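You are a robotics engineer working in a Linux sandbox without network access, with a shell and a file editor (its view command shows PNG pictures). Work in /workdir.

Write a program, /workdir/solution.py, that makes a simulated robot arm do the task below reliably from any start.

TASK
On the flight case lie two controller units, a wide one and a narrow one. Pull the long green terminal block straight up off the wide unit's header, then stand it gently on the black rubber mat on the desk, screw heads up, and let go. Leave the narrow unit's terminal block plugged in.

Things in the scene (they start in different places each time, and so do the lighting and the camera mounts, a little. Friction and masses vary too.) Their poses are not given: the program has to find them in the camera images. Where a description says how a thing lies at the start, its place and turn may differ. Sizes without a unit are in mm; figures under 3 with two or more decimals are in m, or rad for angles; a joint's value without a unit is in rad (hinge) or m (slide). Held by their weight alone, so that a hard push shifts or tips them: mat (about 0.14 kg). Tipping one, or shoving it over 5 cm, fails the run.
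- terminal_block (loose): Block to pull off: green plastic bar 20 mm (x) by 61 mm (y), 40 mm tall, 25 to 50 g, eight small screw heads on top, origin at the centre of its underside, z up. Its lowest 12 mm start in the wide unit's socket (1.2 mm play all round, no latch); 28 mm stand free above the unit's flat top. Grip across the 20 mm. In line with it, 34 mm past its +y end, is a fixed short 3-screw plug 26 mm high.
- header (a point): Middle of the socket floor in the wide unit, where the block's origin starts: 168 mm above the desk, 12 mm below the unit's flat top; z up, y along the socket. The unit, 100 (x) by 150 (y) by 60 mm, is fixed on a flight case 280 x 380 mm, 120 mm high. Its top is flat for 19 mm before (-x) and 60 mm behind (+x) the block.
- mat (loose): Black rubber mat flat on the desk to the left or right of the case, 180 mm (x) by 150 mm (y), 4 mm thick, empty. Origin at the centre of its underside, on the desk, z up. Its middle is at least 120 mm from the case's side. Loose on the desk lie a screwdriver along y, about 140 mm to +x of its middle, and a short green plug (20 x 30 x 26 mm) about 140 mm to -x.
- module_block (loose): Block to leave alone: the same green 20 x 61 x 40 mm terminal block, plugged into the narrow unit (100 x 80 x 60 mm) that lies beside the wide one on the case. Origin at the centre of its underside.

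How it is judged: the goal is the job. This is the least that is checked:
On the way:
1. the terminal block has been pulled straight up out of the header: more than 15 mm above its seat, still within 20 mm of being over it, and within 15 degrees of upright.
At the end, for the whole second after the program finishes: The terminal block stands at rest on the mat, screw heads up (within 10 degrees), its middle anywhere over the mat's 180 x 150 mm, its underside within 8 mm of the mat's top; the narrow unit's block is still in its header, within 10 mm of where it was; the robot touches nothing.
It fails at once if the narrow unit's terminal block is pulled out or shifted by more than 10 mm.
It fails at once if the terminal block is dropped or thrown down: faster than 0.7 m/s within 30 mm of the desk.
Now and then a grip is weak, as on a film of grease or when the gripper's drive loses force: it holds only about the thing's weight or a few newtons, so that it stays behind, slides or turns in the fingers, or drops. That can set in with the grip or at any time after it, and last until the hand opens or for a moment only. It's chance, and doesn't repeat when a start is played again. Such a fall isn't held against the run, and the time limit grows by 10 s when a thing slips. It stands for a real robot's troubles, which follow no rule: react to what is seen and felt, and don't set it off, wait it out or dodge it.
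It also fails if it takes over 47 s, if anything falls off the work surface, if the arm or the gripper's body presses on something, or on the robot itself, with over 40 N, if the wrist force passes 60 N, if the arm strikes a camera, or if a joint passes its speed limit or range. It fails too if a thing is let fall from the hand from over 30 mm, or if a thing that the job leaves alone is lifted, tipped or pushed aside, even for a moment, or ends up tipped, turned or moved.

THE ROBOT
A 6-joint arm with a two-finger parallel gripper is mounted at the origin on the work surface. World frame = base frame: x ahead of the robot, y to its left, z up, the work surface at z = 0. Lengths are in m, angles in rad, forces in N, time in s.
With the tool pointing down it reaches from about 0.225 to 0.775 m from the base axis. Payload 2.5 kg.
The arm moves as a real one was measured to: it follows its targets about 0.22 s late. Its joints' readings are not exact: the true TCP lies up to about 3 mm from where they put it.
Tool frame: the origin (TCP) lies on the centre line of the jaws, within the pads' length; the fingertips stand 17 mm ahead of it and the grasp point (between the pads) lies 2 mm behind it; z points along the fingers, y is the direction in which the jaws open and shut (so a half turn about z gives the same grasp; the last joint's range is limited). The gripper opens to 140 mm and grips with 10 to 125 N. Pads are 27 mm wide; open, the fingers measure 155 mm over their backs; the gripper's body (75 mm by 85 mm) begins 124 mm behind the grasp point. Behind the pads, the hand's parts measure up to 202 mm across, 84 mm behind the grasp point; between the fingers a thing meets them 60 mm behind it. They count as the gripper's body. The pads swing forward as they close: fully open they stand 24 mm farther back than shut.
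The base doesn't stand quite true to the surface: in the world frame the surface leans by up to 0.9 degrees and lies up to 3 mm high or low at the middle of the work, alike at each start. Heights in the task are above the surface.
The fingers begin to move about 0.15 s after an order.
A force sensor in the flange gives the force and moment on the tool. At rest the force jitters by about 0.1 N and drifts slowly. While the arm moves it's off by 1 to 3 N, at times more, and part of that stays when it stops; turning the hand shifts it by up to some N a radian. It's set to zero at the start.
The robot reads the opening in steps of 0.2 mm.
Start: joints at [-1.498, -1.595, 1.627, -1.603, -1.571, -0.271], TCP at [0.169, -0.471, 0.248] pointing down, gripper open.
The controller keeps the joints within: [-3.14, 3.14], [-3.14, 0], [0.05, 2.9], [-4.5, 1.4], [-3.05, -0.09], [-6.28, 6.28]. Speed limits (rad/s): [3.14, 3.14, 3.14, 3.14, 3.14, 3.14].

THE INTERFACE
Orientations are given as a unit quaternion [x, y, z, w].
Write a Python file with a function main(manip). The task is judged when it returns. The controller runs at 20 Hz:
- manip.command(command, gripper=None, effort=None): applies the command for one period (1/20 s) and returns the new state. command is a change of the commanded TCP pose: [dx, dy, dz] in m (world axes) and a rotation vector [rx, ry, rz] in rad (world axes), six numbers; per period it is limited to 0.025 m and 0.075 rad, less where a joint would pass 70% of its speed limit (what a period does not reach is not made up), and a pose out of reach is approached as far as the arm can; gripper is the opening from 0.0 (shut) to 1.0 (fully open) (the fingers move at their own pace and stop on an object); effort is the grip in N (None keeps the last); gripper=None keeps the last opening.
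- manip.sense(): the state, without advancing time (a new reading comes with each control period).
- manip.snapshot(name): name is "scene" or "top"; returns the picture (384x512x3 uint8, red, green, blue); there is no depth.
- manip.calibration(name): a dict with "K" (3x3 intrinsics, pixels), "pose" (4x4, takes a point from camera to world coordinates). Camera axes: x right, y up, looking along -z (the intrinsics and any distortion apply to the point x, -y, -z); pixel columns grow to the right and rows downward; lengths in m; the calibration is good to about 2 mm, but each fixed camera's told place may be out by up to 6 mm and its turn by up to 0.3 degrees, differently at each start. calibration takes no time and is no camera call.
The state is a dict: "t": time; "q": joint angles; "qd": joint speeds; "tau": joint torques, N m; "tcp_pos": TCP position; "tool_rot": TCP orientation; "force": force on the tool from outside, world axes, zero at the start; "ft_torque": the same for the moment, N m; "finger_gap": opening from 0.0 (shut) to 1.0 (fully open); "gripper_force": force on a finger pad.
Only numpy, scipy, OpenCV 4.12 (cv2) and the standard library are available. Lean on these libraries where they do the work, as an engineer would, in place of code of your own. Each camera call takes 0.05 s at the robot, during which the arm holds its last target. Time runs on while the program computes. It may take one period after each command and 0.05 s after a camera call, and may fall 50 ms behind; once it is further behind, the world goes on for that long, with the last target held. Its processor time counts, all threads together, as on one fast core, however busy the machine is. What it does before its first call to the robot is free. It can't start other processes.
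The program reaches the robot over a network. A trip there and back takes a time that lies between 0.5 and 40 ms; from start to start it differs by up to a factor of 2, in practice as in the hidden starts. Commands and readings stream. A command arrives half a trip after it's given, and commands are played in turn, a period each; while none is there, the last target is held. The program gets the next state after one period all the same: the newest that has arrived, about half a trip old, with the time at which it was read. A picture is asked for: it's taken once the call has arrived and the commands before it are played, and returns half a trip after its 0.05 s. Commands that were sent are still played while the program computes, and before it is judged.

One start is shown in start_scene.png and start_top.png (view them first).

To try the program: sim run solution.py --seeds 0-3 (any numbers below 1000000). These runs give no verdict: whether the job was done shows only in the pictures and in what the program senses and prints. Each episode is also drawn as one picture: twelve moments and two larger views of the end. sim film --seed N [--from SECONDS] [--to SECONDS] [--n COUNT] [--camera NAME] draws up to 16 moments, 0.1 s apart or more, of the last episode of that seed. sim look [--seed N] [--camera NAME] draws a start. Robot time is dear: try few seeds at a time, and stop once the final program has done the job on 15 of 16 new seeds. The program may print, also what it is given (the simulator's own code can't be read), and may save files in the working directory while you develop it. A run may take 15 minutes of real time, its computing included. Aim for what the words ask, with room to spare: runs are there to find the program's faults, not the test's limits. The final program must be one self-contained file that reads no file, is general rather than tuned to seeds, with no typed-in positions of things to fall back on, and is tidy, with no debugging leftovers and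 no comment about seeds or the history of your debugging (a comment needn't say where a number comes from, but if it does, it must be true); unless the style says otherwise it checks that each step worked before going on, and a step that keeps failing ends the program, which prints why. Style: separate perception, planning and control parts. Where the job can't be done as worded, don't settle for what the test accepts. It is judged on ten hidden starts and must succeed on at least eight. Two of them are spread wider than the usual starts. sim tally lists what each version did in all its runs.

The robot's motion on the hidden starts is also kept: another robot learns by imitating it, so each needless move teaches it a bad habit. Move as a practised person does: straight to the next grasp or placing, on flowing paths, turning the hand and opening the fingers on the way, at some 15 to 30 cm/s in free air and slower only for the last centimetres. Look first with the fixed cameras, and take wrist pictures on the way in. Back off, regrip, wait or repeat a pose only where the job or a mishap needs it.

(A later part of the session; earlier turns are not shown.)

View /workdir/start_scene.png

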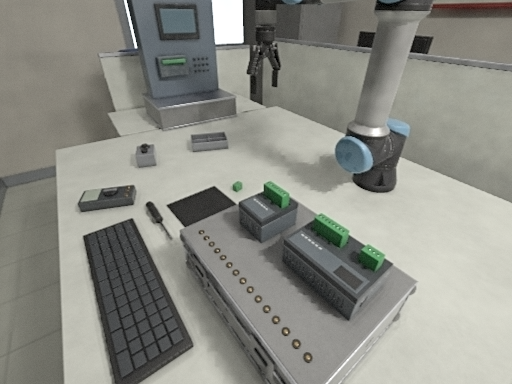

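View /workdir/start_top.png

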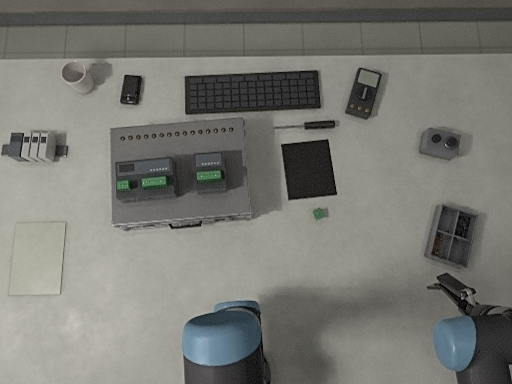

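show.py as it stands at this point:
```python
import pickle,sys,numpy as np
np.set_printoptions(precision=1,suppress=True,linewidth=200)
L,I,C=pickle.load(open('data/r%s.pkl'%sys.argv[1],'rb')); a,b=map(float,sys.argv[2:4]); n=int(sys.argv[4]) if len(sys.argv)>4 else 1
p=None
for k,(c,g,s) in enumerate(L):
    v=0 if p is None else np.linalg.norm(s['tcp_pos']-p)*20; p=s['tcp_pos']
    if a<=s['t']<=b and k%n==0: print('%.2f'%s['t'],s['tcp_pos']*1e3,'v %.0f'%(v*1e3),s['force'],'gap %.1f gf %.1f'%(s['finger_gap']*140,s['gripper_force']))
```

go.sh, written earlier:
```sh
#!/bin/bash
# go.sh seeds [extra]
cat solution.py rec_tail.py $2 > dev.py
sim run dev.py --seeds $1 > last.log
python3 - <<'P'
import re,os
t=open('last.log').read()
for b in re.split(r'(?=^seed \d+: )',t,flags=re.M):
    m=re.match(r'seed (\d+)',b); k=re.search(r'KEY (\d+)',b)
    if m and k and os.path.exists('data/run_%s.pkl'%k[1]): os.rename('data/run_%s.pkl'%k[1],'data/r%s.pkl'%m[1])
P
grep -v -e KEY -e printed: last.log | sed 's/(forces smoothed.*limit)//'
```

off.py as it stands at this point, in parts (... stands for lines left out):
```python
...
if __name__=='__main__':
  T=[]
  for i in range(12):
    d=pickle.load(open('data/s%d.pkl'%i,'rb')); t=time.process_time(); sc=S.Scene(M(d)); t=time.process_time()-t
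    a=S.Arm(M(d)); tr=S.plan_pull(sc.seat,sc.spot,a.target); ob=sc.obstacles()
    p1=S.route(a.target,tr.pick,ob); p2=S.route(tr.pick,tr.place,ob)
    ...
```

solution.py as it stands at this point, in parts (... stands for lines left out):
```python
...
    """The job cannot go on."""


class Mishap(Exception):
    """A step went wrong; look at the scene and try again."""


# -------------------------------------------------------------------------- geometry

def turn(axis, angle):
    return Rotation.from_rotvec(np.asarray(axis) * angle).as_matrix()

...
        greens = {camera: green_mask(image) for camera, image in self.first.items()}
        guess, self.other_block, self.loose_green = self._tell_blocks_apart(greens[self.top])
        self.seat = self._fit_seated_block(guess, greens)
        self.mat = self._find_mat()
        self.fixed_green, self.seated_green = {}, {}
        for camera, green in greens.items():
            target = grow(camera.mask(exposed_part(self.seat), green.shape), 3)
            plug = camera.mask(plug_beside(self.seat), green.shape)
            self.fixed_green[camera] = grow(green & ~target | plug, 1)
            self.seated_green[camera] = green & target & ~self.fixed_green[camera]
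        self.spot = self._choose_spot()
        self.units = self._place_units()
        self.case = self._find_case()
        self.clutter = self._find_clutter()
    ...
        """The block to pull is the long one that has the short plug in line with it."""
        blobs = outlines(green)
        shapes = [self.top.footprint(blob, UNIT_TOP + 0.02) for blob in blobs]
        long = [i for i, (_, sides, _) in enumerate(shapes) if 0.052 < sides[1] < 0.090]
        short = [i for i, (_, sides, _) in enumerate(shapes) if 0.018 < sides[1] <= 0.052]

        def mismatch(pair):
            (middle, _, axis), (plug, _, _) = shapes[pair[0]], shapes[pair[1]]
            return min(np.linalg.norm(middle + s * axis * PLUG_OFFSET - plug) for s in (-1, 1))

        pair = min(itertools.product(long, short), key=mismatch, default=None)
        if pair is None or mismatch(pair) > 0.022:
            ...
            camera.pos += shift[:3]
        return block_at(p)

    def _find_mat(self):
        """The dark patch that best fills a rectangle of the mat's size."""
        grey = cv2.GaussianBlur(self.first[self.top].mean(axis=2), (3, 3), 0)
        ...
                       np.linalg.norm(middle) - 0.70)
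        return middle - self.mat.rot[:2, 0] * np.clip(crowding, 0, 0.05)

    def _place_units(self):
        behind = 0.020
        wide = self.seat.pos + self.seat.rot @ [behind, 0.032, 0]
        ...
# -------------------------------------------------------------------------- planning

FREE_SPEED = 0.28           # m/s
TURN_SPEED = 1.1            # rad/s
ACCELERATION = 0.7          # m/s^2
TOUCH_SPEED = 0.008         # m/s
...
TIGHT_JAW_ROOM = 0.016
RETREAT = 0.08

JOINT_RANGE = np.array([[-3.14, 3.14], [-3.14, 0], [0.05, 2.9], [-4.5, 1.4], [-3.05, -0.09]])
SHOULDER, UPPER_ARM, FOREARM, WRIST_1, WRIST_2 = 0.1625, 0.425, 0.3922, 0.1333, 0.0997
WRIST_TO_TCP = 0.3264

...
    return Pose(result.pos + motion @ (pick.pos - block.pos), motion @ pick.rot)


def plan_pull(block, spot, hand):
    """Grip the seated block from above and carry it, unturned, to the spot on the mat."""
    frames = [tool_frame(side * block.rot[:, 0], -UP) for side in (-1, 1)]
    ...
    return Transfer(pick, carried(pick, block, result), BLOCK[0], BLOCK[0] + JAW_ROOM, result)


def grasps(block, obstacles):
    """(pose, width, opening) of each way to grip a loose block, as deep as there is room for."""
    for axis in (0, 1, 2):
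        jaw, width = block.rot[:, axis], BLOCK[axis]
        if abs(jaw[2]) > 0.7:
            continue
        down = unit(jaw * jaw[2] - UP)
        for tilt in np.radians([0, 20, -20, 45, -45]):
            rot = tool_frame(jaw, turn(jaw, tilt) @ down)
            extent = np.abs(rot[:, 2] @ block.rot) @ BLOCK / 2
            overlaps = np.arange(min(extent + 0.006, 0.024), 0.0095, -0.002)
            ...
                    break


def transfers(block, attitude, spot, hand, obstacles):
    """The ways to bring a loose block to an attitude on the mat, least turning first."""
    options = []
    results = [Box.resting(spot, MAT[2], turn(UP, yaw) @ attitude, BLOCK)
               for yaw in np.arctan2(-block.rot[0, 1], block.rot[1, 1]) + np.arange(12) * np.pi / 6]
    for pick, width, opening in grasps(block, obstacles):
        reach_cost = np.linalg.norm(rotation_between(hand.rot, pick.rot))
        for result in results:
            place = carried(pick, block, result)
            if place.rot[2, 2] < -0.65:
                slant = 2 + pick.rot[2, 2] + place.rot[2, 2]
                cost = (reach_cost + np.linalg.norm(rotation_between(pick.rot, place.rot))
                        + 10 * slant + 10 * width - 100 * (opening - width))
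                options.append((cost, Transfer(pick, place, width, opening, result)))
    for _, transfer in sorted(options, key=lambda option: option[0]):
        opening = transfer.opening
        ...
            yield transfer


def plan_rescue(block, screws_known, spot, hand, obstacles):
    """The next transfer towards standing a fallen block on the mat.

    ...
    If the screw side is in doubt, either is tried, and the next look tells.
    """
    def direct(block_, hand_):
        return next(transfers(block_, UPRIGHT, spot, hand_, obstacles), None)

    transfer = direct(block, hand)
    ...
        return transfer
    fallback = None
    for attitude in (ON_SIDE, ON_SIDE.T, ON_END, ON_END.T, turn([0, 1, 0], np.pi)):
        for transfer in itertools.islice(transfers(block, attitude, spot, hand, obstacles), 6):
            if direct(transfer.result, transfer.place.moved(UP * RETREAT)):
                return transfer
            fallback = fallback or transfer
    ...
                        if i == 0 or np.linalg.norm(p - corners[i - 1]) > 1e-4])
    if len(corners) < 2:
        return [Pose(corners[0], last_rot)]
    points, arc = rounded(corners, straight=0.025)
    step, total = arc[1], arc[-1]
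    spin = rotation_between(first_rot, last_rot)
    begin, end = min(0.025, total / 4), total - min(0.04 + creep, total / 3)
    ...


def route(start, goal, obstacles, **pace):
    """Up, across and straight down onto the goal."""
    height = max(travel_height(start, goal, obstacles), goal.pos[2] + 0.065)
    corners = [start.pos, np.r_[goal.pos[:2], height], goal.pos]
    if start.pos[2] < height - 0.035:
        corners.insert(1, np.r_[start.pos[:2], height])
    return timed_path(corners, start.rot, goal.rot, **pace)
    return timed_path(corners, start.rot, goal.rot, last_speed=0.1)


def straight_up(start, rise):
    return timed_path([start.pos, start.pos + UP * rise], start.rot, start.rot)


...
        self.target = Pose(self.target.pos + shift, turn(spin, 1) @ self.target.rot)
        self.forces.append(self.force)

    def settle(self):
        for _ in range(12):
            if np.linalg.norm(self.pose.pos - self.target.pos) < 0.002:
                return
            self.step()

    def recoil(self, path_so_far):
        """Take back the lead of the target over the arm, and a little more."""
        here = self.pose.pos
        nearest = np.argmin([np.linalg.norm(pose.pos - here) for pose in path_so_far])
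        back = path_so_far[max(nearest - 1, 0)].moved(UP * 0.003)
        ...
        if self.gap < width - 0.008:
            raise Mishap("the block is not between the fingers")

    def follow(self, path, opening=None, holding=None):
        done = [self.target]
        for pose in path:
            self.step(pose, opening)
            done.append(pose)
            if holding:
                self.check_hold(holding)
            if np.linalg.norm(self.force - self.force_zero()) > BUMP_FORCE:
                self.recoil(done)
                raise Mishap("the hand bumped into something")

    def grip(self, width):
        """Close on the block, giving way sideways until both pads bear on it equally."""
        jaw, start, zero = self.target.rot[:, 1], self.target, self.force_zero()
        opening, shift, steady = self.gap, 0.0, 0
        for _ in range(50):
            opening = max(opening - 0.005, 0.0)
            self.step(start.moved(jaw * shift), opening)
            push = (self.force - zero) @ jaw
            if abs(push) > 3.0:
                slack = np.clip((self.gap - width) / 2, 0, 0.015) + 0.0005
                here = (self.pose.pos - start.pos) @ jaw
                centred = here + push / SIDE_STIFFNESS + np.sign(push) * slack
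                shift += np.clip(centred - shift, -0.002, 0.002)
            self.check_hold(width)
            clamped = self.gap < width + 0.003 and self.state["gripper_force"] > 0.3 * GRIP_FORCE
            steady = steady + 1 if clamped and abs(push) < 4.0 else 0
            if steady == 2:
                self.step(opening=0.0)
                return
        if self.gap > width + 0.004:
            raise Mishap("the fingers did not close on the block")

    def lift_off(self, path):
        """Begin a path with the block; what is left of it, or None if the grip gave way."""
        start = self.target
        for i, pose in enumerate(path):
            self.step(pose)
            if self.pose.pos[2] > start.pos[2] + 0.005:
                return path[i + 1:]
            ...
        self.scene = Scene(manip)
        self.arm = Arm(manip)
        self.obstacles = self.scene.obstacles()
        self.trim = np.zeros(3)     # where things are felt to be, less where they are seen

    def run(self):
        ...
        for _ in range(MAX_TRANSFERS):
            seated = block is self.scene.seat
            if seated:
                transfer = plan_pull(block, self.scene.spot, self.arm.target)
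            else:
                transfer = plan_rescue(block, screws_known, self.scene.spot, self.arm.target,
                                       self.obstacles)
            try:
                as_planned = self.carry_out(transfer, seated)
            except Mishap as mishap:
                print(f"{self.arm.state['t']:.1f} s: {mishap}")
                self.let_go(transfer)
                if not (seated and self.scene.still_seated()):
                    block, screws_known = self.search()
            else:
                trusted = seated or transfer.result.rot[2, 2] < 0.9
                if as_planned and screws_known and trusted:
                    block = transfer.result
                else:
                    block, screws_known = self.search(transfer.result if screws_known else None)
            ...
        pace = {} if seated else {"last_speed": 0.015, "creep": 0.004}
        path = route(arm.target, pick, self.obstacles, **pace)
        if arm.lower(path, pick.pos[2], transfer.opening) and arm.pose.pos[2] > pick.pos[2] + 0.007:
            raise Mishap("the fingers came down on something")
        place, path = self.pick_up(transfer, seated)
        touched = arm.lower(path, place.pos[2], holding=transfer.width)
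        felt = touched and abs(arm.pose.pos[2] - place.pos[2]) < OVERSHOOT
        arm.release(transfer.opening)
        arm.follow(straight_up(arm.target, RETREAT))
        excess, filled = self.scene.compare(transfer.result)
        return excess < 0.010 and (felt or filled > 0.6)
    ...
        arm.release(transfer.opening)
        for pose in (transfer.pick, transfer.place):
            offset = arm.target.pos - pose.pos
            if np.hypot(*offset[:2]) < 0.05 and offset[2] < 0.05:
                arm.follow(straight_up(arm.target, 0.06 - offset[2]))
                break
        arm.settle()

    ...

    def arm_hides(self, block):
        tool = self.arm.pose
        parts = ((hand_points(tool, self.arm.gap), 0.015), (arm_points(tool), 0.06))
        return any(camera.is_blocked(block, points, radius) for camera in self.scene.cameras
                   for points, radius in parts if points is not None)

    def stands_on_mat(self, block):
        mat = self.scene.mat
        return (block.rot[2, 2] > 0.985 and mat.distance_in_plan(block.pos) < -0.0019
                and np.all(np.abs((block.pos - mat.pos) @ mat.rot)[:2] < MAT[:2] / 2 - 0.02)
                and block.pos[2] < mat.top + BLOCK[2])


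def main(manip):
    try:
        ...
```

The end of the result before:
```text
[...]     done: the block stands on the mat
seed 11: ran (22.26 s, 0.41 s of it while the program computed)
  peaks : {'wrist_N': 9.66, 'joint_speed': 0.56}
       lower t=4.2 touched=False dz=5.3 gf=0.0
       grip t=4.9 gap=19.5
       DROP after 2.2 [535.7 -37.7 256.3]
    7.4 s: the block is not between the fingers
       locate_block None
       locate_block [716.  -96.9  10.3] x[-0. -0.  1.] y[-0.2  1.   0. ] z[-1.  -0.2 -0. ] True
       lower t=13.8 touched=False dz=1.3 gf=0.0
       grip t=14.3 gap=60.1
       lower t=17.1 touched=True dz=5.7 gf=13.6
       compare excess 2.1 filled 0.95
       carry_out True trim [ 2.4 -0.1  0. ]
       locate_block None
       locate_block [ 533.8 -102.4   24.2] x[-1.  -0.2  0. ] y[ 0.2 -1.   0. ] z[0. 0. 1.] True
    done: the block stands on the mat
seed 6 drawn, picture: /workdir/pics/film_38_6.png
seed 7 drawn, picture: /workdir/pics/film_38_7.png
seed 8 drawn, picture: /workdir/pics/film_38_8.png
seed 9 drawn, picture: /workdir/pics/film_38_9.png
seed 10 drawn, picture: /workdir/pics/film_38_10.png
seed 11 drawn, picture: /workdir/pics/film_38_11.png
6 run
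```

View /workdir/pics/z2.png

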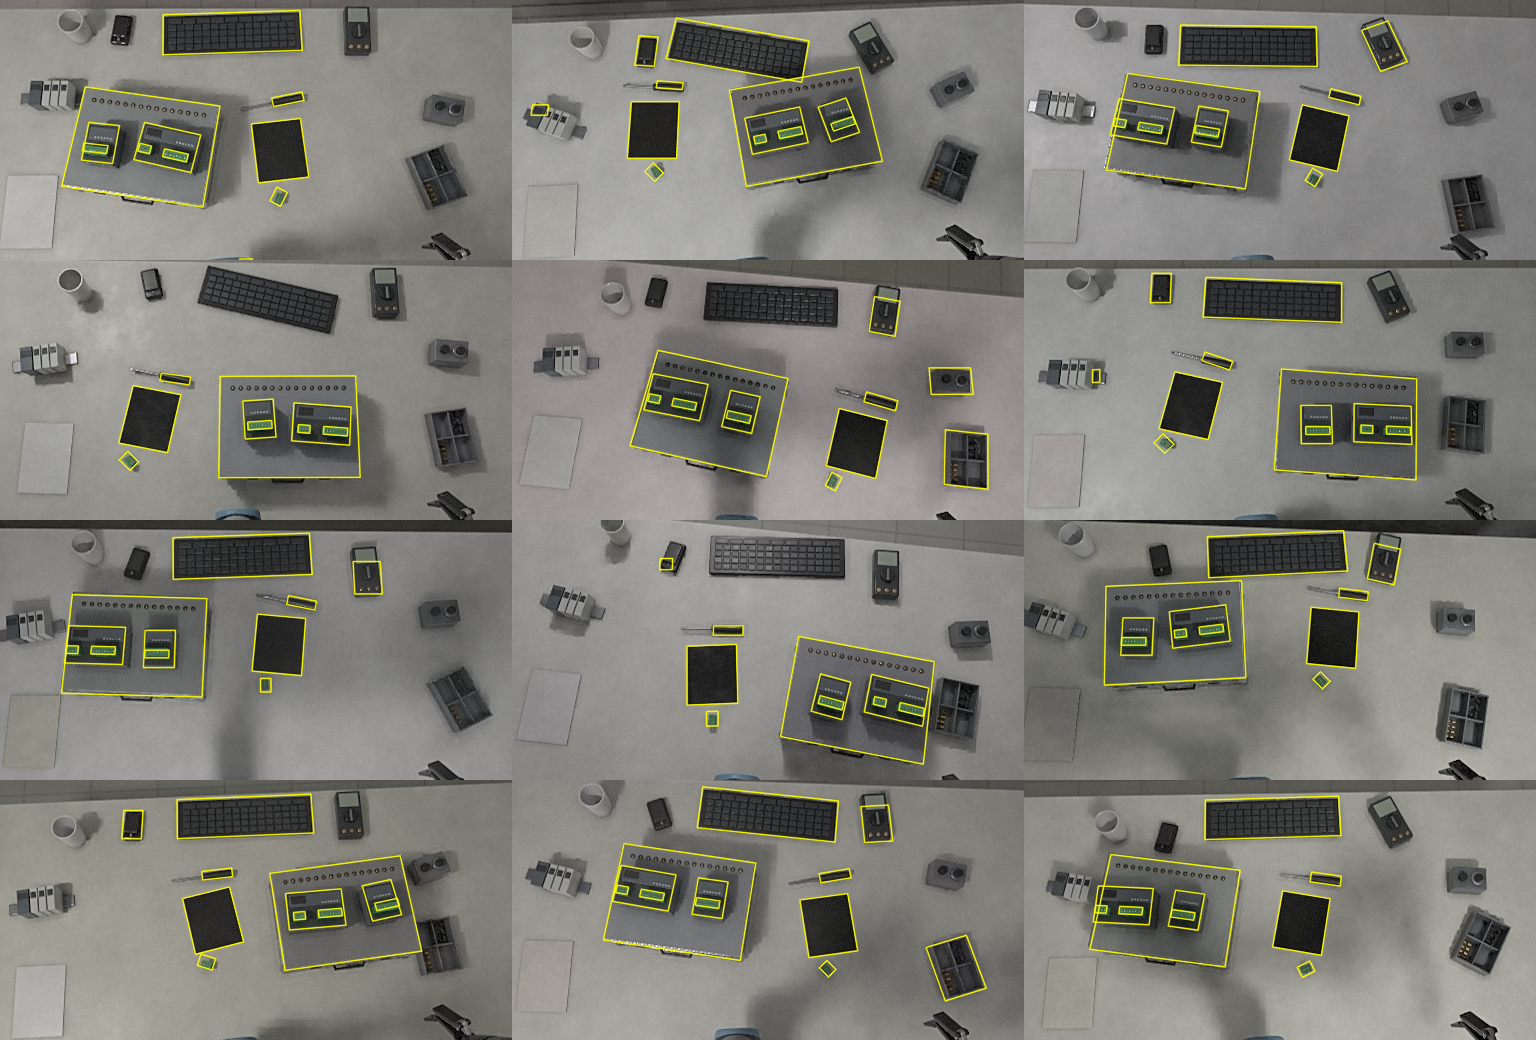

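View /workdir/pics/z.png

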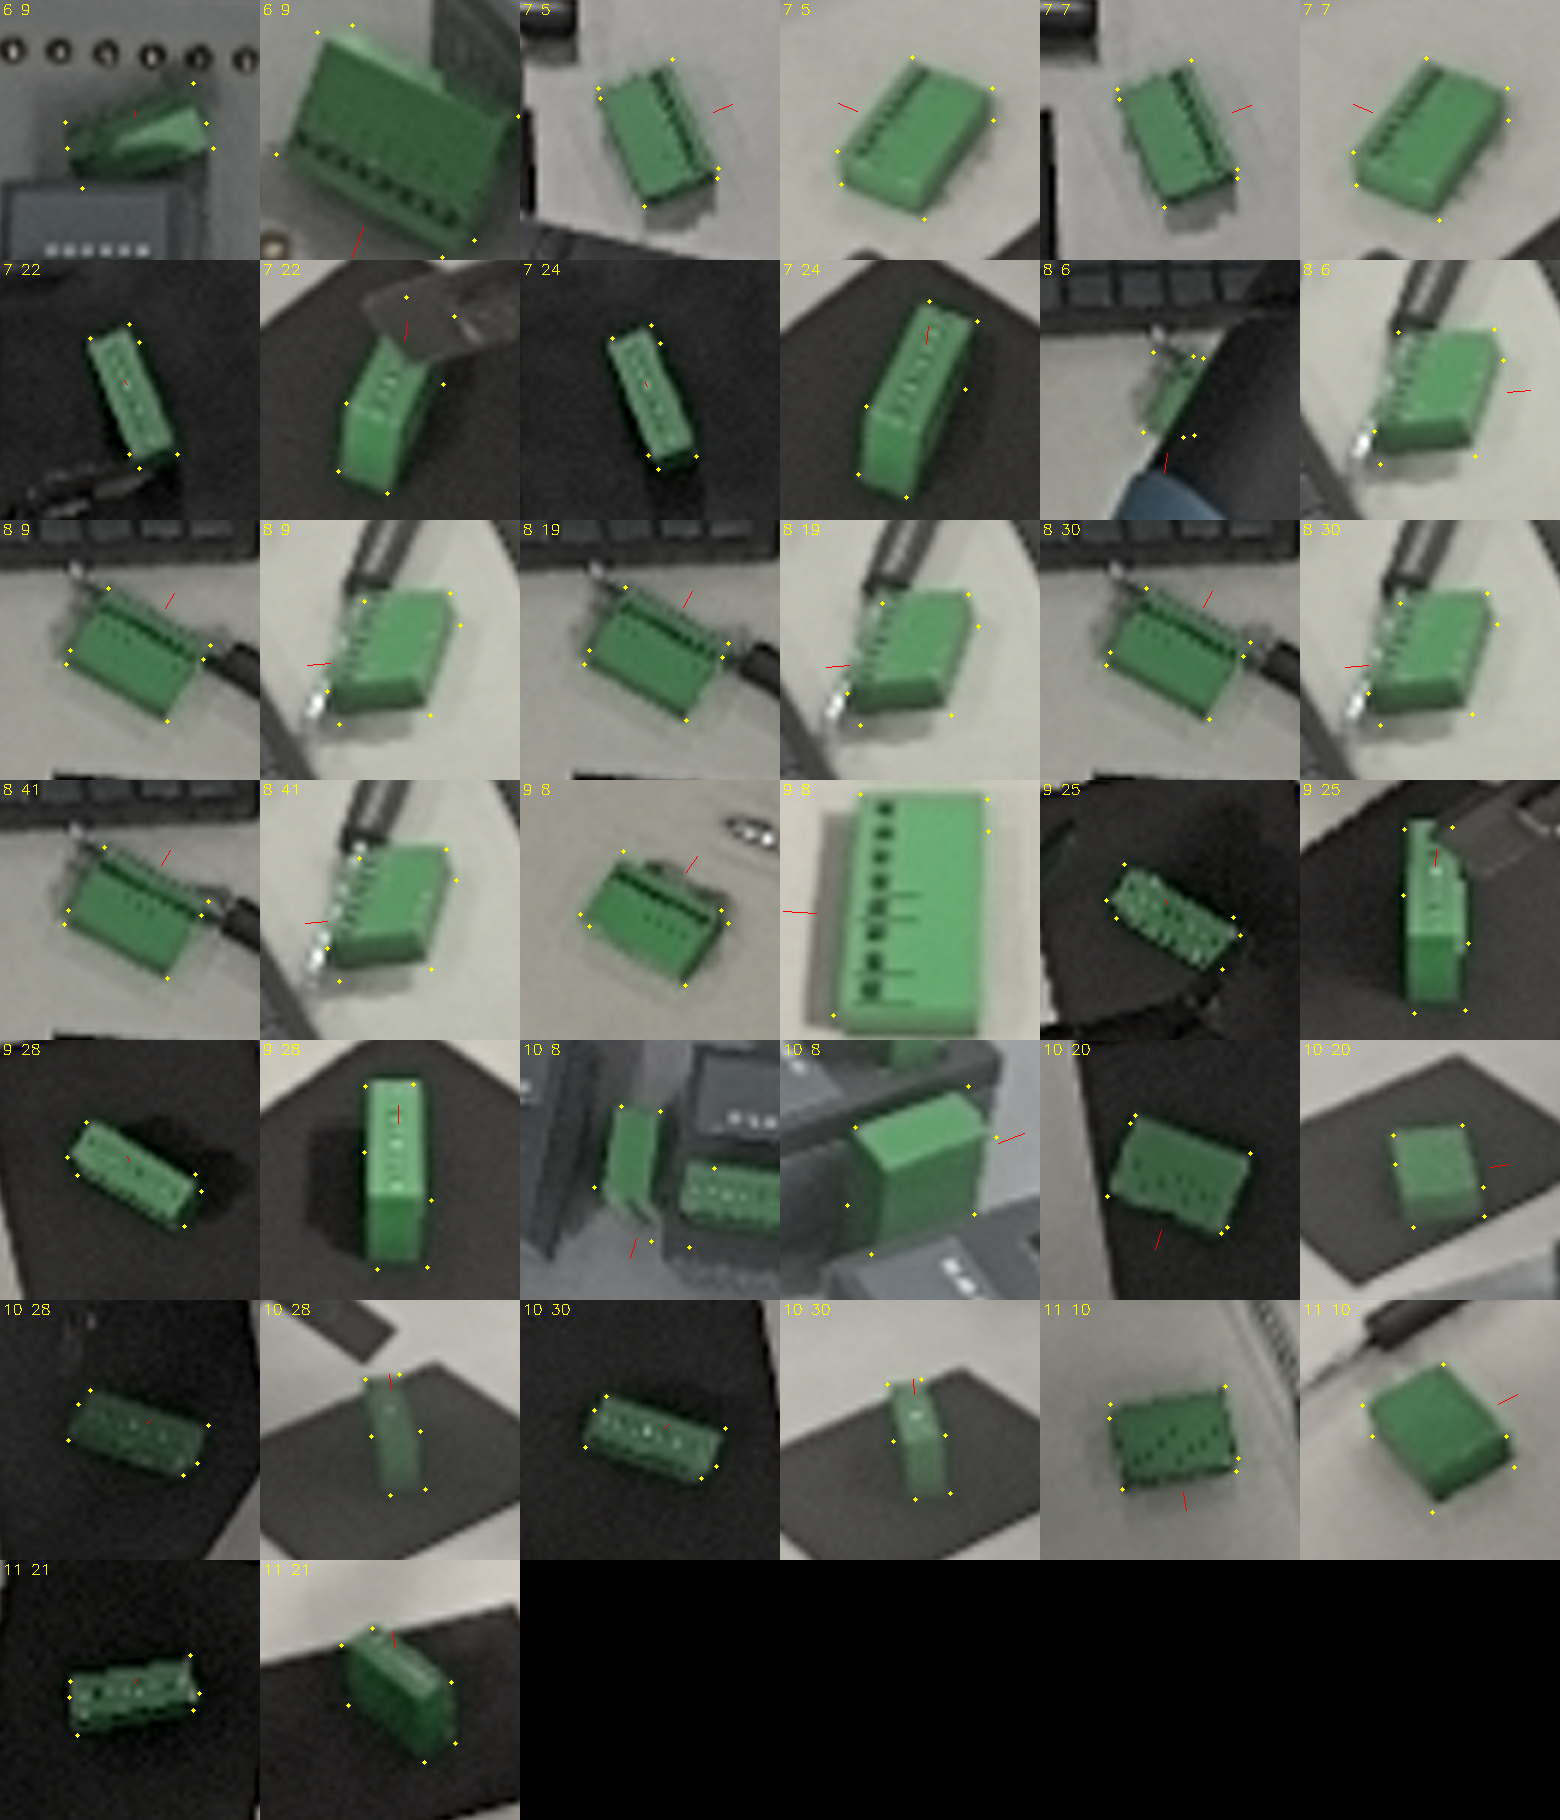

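```bash
cd /workdir; python3 - <<'E'
t=open('solution.py').read()
def rep(a,b):
    global t
    assert t.count(a)==1,a
    t=t.replace(a,b)
def between(a,b,new):
    global t
    i=t.index(a); j=t.index(b,i); t=t[:i]+new+t[j:]
# perception
t=t.replace("0.052 < sides","0.058 < sides").replace("<= 0.052]","<= 0.058]").replace("sides[1] < 0.090","sides[1] < 0.095")
rep("""            return min(np.linalg.norm(middle + s * axis * PLUG_OFFSET - plug) for s in (-1, 1))
""","""            in_line = middle + np.sign((plug - middle) @ axis) * axis * PLUG_OFFSET
            wrong_end = plug[1] < middle[1]
            return np.linalg.norm(in_line - plug) + 0.01 * wrong_end
""")
rep("        self.mat = self._find_mat()\n","""        self.mat = self._find_mat(self.top) or self._find_mat(self.side)
        if self.mat is None:
            raise Failure("the mat is not in view")
""")
rep("        self.spot = self._choose_spot()\n","")
between("    def _find_mat(self):","    def _place_units",'''    def _find_mat(self, camera):
        """The dark patch that best fills a rectangle of the mat's size."""
        grey = cv2.GaussianBlur(self.first[camera].mean(axis=2), (3, 3), 0)
        best, best_error = None, 0.05
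        for share in (0.3, 0.4, 0.5, 0.6, 0.7):
            dark = (grey < share * np.median(grey)).astype(np.uint8)
            dark = cv2.morphologyEx(dark, cv2.MORPH_OPEN, np.ones((11, 11), np.uint8))
            for blob in outlines(dark, 600):
                middle, sides, axis = camera.footprint(blob, MAT[2])
                flat = camera.back_project(blob, MAT[2])[:, :2].astype(np.float32)
                fill = cv2.contourArea(flat) / sides.prod()
                error = np.abs(sides - MAT[1::-1]).sum() + 0.1 * (1 - fill)
                beside_case = np.linalg.norm(middle - self.seat.pos[:2]) > 0.13
                if error < best_error and beside_case:
                    rot = turn(UP, np.arctan2(axis[1], axis[0]))
                    best, best_error = Box.resting(middle, 0, rot, MAT), error
        return best

''')
# planning
between("JOINT_RANGE =","SHOULDER, UPPER","")
rep("TURN_SPEED = 1.1 ","TURN_SPEED = 0.9 ")
rep("def plan_pull(",'''def choose_spot(mat, camera_pos):
    """The mat's middle, drawn in if it is close to the side camera or to full reach."""
    middle, length = mat.pos[:2], mat.rot[:2, 0]
    crowding = max(0.23 - np.linalg.norm(middle - camera_pos[:2]), np.linalg.norm(middle) - 0.70)
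    return middle - length * np.sign(length @ middle) * np.clip(crowding, 0, 0.05)


def plan_pull(''')
rep("def grasps(",'''def steepest_across(jaw):
    """The most downward direction at right angles to the jaws' travel."""
    return unit(jaw * jaw[2] - UP)


def grasps(''')
rep("        down = unit(jaw * jaw[2] - UP)\n","")
rep("turn(jaw, tilt) @ down)","turn(jaw, tilt) @ steepest_across(jaw))")
rep('''    """Up, across and straight down onto the goal."""''','''    """Up, across and straight down onto the goal (slanting only if the jaws do)."""''')
rep("""    corners = [start.pos, np.r_[goal.pos[:2], height], goal.pos]
""","""    down = steepest_across(goal.rot[:, 1])
    corners = [start.pos, goal.pos + down * (height - goal.pos[2]) / down[2], goal.pos]
""")
rep("def transfers(block, attitude, spot, hand, obstacles):","def transfers(block, attitude, spot, hand, obstacles, blocked):")
rep("""least turning first.\"\"\"
""","""least turning first.

    Grips like those in blocked, which something has been in the way of, come last.
    \"\"\"
""")
rep("""        reach_cost = np.linalg.norm(rotation_between(hand.rot, pick.rot))
""","""        repeats = sum(np.linalg.norm(tried.pos - pick.pos) < 0.04
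                      and abs(tried.rot[:, 1] @ pick.rot[:, 1]) > 0.9 for tried in blocked)
        pick_cost = (np.linalg.norm(rotation_between(hand.rot, pick.rot))
                     + 10 * width - 100 * (opening - width) + 20 * repeats)
""")
rep("""                cost = (reach_cost + np.linalg.norm(rotation_between(pick.rot, place.rot))
                        + 10 * slant + 10 * width - 100 * (opening - width))
""","""                cost = pick_cost + np.linalg.norm(rotation_between(pick.rot, place.rot)) + 10 * slant
""")
rep("screws_known, spot, hand, obstacles):","screws_known, spot, hand, obstacles, blocked):")
rep("hand_, obstacles), None)","hand_, obstacles, blocked), None)")
rep("""        for transfer in itertools.islice(transfers(block, attitude, spot, hand, obstacles), 6):
""","""        candidates = transfers(block, attitude, spot, hand, obstacles, blocked)
        for transfer in itertools.islice(candidates, 6):
""")
rep("rounded(corners, straight=0.025)\n","rounded(corners)\n")
# control
rep('''class Mishap(Exception):
    """A step went wrong; look at the scene and try again."""
''','''class Mishap(Exception):
    """A step went wrong; look at the scene and try again."""


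class Blocked(Mishap):
    """Something is in the way of the hand."""
''')
between("    def settle(self):","    def recoil",'''    def settle(self):
        """Let the arm catch up; if it cannot, accept where it is."""
        for _ in range(16):
            if np.linalg.norm(self.pose.pos - self.target.pos) < 0.003:
                return
            self.step()
        self.target = self.pose

''')
between("    def follow(","    def lift_off",'''    def follow(self, path, opening=None, holding=None):
        done, zero = [self.target], self.force
        for pose in path:
            self.step(pose, opening)
            done.append(pose)
            if holding:
                self.check_hold(holding)
            if len(done) > self.forces.maxlen:
                zero = self.force_zero()
            growing = np.linalg.norm(self.force) > np.linalg.norm(zero)
            if growing and np.linalg.norm(self.force - zero) > BUMP_FORCE:
                self.recoil(done)
                raise Blocked("the hand bumped into something")

    def grip(self, width):
        """Close on the block, giving way sideways until both pads bear on it equally."""
        jaw, start, zero = self.target.rot[:, 1], self.target, self.force_zero()
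        opening, shift, steady = self.gap, 0.0, 0
        for _ in range(50):
            opening, last_gap = max(opening - 0.005, 0.0), self.gap
            self.step(start.moved(jaw * shift), opening)
            self.check_hold(width)
            push = (self.force - zero) @ jaw
            if abs(push) > 3.0:
                slack = np.clip((self.gap - width) / 2, 0, 0.015) + 0.0005
                here = (self.pose.pos - start.pos) @ jaw
                centred = here + push / SIDE_STIFFNESS + np.sign(push) * slack
                shift += np.clip(centred - shift, -0.002, 0.002)
            stopped = opening < width and abs(self.gap - last_gap) < 0.0005
            steady = steady + 1 if stopped and abs(push) < 4.0 else 0
            if steady >= 2 and self.gap < width + 0.003:
                self.step(opening=0.0)
                return
            if steady > 8:
                break
        raise Blocked("the fingers did not close on the block")

''')
rep('raise Mishap("the fingers came down','raise Blocked("the fingers came down')
rep("""        self.trim =  np""".replace("=  ","= "),"""        self.spot = choose_spot(self.scene.mat, self.scene.side.pos)
        self.blocked = []           # picks that something was in the way of
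        self.trim = np""")
t=t.replace("self.scene.spot","self.spot")
rep("""self.arm.target,
                                       self.obstacles)""","""self.arm.target,
                                       self.obstacles, self.blocked)""")
rep("""                self.let_go(transfer)
""","""                if isinstance(mishap, Blocked):
                    self.blocked.append(transfer.pick)
                self.let_go(transfer)
""")
rep("""                trusted = seated or transfer.result.rot[2, 2] < 0.9
                if as_planned and screws_known and trusted:
""","""                stood_up_again = not seated and self.stands_on_mat(transfer.result)
                if as_planned and screws_known and not stood_up_again:
""")
rep("""        parts = ((hand_points(tool, self.arm.gap), 0.015), (arm_points(tool), 0.06))
        return any(camera.is_blocked(block, points, radius) for camera in self.scene.cameras
""","""        parts = ((hand_points(tool, self.arm.gap), 0.01), (arm_points(tool), 0.06))
        cameras = [self.scene.top] if self.stands_on_mat(block) else self.scene.cameras
        return any(camera.is_blocked(block, points, radius) for camera in cameras
""")
between("    def stands_on_mat(","def main",'''    def stands_on_mat(self, block):
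        mat = self.scene.mat
        inside = np.abs((block.pos - mat.pos) @ mat.rot)[:2] < MAT[:2] / 2 - 0.02
        return block.rot[2, 2] > 0.985 and inside.all() and block.pos[2] < mat.top + BLOCK[2]


''')
rep("""            if np.hypot(*offset[:2]) < 0.05 and offset[2] < 0.05:
                arm.follow(straight_up(arm.target, 0.06 - offset[2]))
""","""            if np.hypot(*offset[:2]) < 0.05 and offset[2] < 0.05:
                arm.follow(back_out(arm.target, 0.06 - offset[2]))
""")
rep("arm.follow(straight_up(arm.target, RETREAT))","arm.follow(back_out(arm.target, RETREAT))")
rep("""def straight_up(start, rise):
    return timed_path([start.pos, start.pos + UP * rise], start.rot, start.rot)""","""def back_out(start, distance):
    goal = start.pos - steepest_across(start.rot[:, 1]) * distance
    return timed_path([start.pos, goal], start.rot, start.rot)""")
open('solution.py','w').write(t)
E
python3 show.py 8 12.4 15 6; sed -i 's/sc.spot/S.choose_spot(sc.mat,sc.side.pos)/g; s/hand,ob); T/hand,ob,[]); T/' mc.py off.py; python3 off.py | head -12 | cut -c1-70; python3 - <<'E'
from off import *
for i in range(12):
    d=pickle.load(open('data/s%d.pkl'%i,'rb')); sc=S.Scene(M(d)); m=sc._find_mat(sc.side); print(m and (m.pos-sc.mat.pos)*1e3,end=' ')
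E
./go.sh 6-6 drop.py; ./go.sh 12-15 drop.py;  python3 looks.py 6 12 13 14 15 >/dev/null
```

View /workdir/pics/z.png

```text
12.68 [ 774.8 -201.6   20.4] v 2 [-3.8  5.5  1.3] gap 46.2 gf 0.5
12.97 [ 774.8 -201.6   20.5] v 0 [-3.9  5.4  2.5] gap 45.1 gf 12.2
13.28 [ 774.8 -201.6   20.5] v 0 [-4.1  5.5  2.5] gap 45.1 gf 12.3
13.57 [ 774.8 -201.6   20.5] v 0 [-4.1  5.8  2.6] gap 45.1 gf 12.3
13.88 [ 774.8 -201.6   20.5] v 0 [-4.   5.6  2.6] gap 45.1 gf 12.3
14.18 [ 774.8 -201.6   20.5] v 0 [-3.8  5.7  2.4] gap 45.1 gf 12.3
14.47 [ 774.8 -201.6   20.5] v 0 [-4.   5.8  2.7] gap 45.1 gf 12.3
14.78 [ 774.8 -201.6   20.5] v 0 [-4.   5.6  2.5] gap 45.1 gf 12.3
0 0.08 [456.4 144.3 190. ] -13.2 [ 507. -129.    2.] [array([-4.6, -0.
1 0.06 [ 516.6 -101.3  187.6] 9.6 [593.2 306.6   2. ] [array([ 3.9, -2
2 0.06 [522.2 283.2 187.3] -8.3 [ 552.4 -178.9    2. ] [array([-5.6,  
3 0.06 [ 406.  -230.5  188.1] -3.0 [455.  293.2   2. ] [array([-1. ,  
4 0.06 [466.5 176.6 188.3] -5.9 [ 437.6 -314.3    2. ] [array([-0.8, -
5 0.06 [ 409.5 -348.7  188.6] -3.4 [522.1 211.4   2. ] [array([ 1.3, -
6 0.06 [528.7 334.2 188.6] -0.8 [ 599.8 -126.9    2. ] [array([4.3, 1.
7 0.06 [ 407.8 -397.3  188.2] -7.3 [474.6 134.4   2. ] [array([-2.3,  
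8 0.06 [575.6 119.8 187.1] 9.2 [ 616.8 -227.1    2. ] [array([ 0.6,  0
9 0.06 [ 510.7 -238.7  188.7] 2.3 [553.2  83.5   2. ] [array([-5.6,  1
10 0.06 [537.4 245.6 187.4] -8.6 [ 504.5 -244.9    2. ] [array([-2.2, 
11 0.06 [526.1 353.8 187.5] -3.3 [ 533.1 -101.1    2. ] [array([ 3.2, 
[0.5 1.9 0. ] [ 2.2 -3.8  0. ] [2.2 8.1 0. ] [4.5 2.9 0. ] [ 5.6 -0.9  0. ] [2.  4.6 0. ] [-0.2  2.   0. ] [ 5.1  2.6 -0. ] [ 2.1 -1.9  0. ] [ 2.5 -0.2  0. ] [5.  0.9 0. ] [ 0.7 -0.5  0. ] seed 6: ran (21.29 s, 0.34 s of it while the program computed)
  peaks : {'wrist_N': 11.97, 'joint_speed': 0.32}
       lower t=4.2 touched=False dz=5.6 gf=0.0
       grip t=4.8 gap=19.4
       DROP after 0.9 [536.6 286.2 263.6]
    6.1 s: the block is not between the fingers
       locate_block None
       locate_block [547.  207.6 200.7] x[-1.  0.  0.] y[-0. -1.  0.] z[0. 0. 1.] True
       lower t=11.9 touched=False dz=1.4 gf=0.0
       grip t=12.5 gap=19.1
       lower t=16.0 touched=True dz=2.3 gf=14.2
       compare excess 2.4 filled 0.93
       carry_out True trim [0. 0. 0.]
       locate_block None
       locate_block [ 601.3 -128.    24.5] x[-1. -0.  0.] y[ 0. -1.  0.] z[0. 0. 1.] True
    done: the block stands on the mat
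seed 6 drawn, picture: /workdir/pics/film_39_6.png
1 run
seed 12: ran (19.92 s, 0.26 s of it while the program computed)
  peaks : {'wrist_N': 12.02, 'joint_speed': 0.33}
       lower t=2.4 touched=False dz=5.2 gf=0.0
       grip t=3.1 gap=19.5
       DROP after 0.9 [ 494.2 -217.5  260.8]
    4.3 s: the block is not between the fingers
       locate_block [ 542.8 -126.6  150.6] x[ 0.1 -1.   0. ] y[0. 0. 1.] z[-1.  -0.1  0. ] False
       locate_block [ 540.1 -126.8  140. ] x[-0. -1.  0.] y[ 1. -0.  0.] z[0. 0. 1.] True
       lower t=9.3 touched=False dz=1.3 gf=0.0
       grip t=10.0 gap=60.8
       lower t=14.7 touched=True dz=-2.6 gf=13.3
       compare excess 3.6 filled 0.88
       carry_out True trim [ 1.4 -0.1  0. ]
       locate_block None
       locate_block [529.6 328.7  24.4] x[-0.1 -1.   0. ] y[ 1.  -0.1  0. ] z[0. 0. 1.] True
    done: the block stands on the mat
seed 13: ran (25.78 s, 0.39 s of it while the program computed)
  peaks : {'wrist_N': 15.77, 'joint_speed': 0.42}
       lower t=1.9 touched=False dz=5.1 gf=0.0
       grip t=2.7 gap=19.4
       DROP after 1.6 [ 439.2 -150.   273. ]
    4.5 s: the block is not between the fingers
       locate_block [421.2 401.9  19.7] x[ 1.   0.2 -0. ] y[ 0.2 -1.   0. ] z[-0. -0. -1.] True
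       lower t=8.3 touched=False dz=1.3 gf=0.0
       grip t=9.0 gap=19.2
       lower t=12.3 touched=True dz=4.1 gf=16.1
       compare excess 4.3 filled 0.90
       carry_out True trim [ 2.  -0.2  0. ]
       lower t=16.5 touched=False dz=1.3 gf=0.0
       grip t=17.2 gap=19.4
       lower t=20.4 touched=True dz=3.4 gf=18.3
       compare excess 1.0 filled 0.99
       carry_out True trim [ 2.  -0.2  0. ]
       locate_block [517.3 170.2  24.8] x[1.  0.2 0. ] y[-0.2  1.   0. ] z[0. 0. 1.] True
       locate_block [516.6 173.4  25.1] x[-1.  -0.2  0. ] y[ 0.2 -1.   0. ] z[0. 0. 1.] True
    done: the block stands on the mat
seed 14: ran (20.69 s, 0.49 s of it while the program computed)
  peaks : {'wrist_N': 17.72, 'joint_speed': 0.37}
       lower t=2.5 touched=False dz=5.1 gf=0.0
       grip t=3.1 gap=19.4
       DROP after 0.75 [ 535.9 -292.6  252. ]
    4.2 s: the block is not between the fingers
       locate_block [ 588.1 -209.9  190.2] x[0. 0. 1.] y[ 1.  -0.2  0. ] z[ 0.2  1.  -0. ] True
       locate_block [ 586.1 -208.5  190.4] x[0. 0. 1.] y[ 1.  -0.2  0. ] z[ 0.2  1.  -0. ] False
       lower t=9.9 touched=False dz=1.3 gf=0.0
       grip t=10.6 gap=60.4
    10.9 s: the grip gave way; gripping again
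       grip t=11.8 gap=60.3
       lower t=15.3 touched=True dz=5.9 gf=15.3
       compare excess 3.9 filled 0.99
       carry_out True trim [0. 0. 0.]
       locate_block [562.8 215.9  24.8] x[-0.3 -1.   0. ] y[ 1.  -0.3  0. ] z[0. 0. 1.] True
       locate_block [561.4 215.9  24.7] x[-0.3 -1.   0. ] y[ 1.  -0.3  0. ] z[0. 0. 1.] True
    done: the block stands on the mat
seed 15: ran (43.3 s, 1.37 s of it while the program computed)
  peaks : {'wrist_N': 44.58, 'joint_speed': 0.42}
       lower t=3.8 touched=False dz=5.2 gf=0.0
       grip t=4.5 gap=19.4
       DROP after 2.2 [ 600.2 -237.4  271.2]
    7.0 s: the block is not between the fingers
       locate_block None
       locate_block [ 548.7 -499.5   10.1] x[-0.  0.  1.] y[0.5 0.9 0. ] z[-0.9  0.5 -0. ] True
       lower t=13.0 touched=True dz=26.7 gf=19.8
    13.0 s: the fingers came down on something
       locate_block [ 545.9 -505.4    9.7] x[ 0. -0. -1.] y[0.5 0.8 0. ] z[ 0.8 -0.5  0. ] False
       locate_block [ 548.7 -499.1   10. ] x[-0.  0.  1.] y[0.5 0.9 0. ] z[-0.9  0.5 -0. ] True
       lower t=19.2 touched=True dz=27.4 gf=15.3
    19.2 s: the fingers came down on something
       locate_block [ 548.9 -500.     9.9] x[-0.  0.  1.] y[0.5 0.9 0. ] z[-0.9  0.5 -0. ] True
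       locate_block [ 548.8 -499.5   10. ] x[-0.  0.  1.] y[0.5 0.9 0. ] z[-0.9  0.5 -0. ] True
       lower t=25.5 touched=True dz=30.8 gf=16.6
    25.5 s: the fingers came down on something
       locate_block [ 545.3 -505.5    9.7] x[ 0. -0. -1.] y[0.5 0.8 0. ] z[ 0.8 -0.5  0. ] False
       locate_block [ 548.4 -498.8   10. ] x[-0.  0.  1.] y[0.5 0.9 0. ] z[-0.9  0.5 -0. ] True
       lower t=31.7 touched=True dz=27.3 gf=16.5
    31.7 s: the fingers came down on something
       locate_block [ 545.2 -501.    19.4] x[-0.6  0.8 -0. ] y[0.8 0.6 0. ] z[-0. -0. -1.] True
       locate_block [ 548.7 -499.5   10.1] x[-0.  0.  1.] y[0.5 0.9 0. ] z[-0.9  0.5 -0. ] True
       lower t=38.0 touched=True dz=27.7 gf=17.9
    38.0 s: the fingers came down on something
       locate_block [ 545.3 -502.3   19.4] x[-0.6  0.8 -0. ] y[0.8 0.6 0. ] z[-0. -0. -1.] True
       locate_block [ 548.4 -499.3   10. ] x[-0.  0.  1.] y[0.5 0.9 0. ] z[-0.9  0.5 -0. ] True
    stopped: the block is not standing on the mat after 6 tries
seed 12 drawn, picture: /workdir/pics/film_43_12.png
seed 13 drawn, picture: /workdir/pics/film_43_13.png
seed 14 drawn, picture: /workdir/pics/film_43_14.png
seed 15 drawn, picture: /workdir/pics/film_43_15.png
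4 run
```

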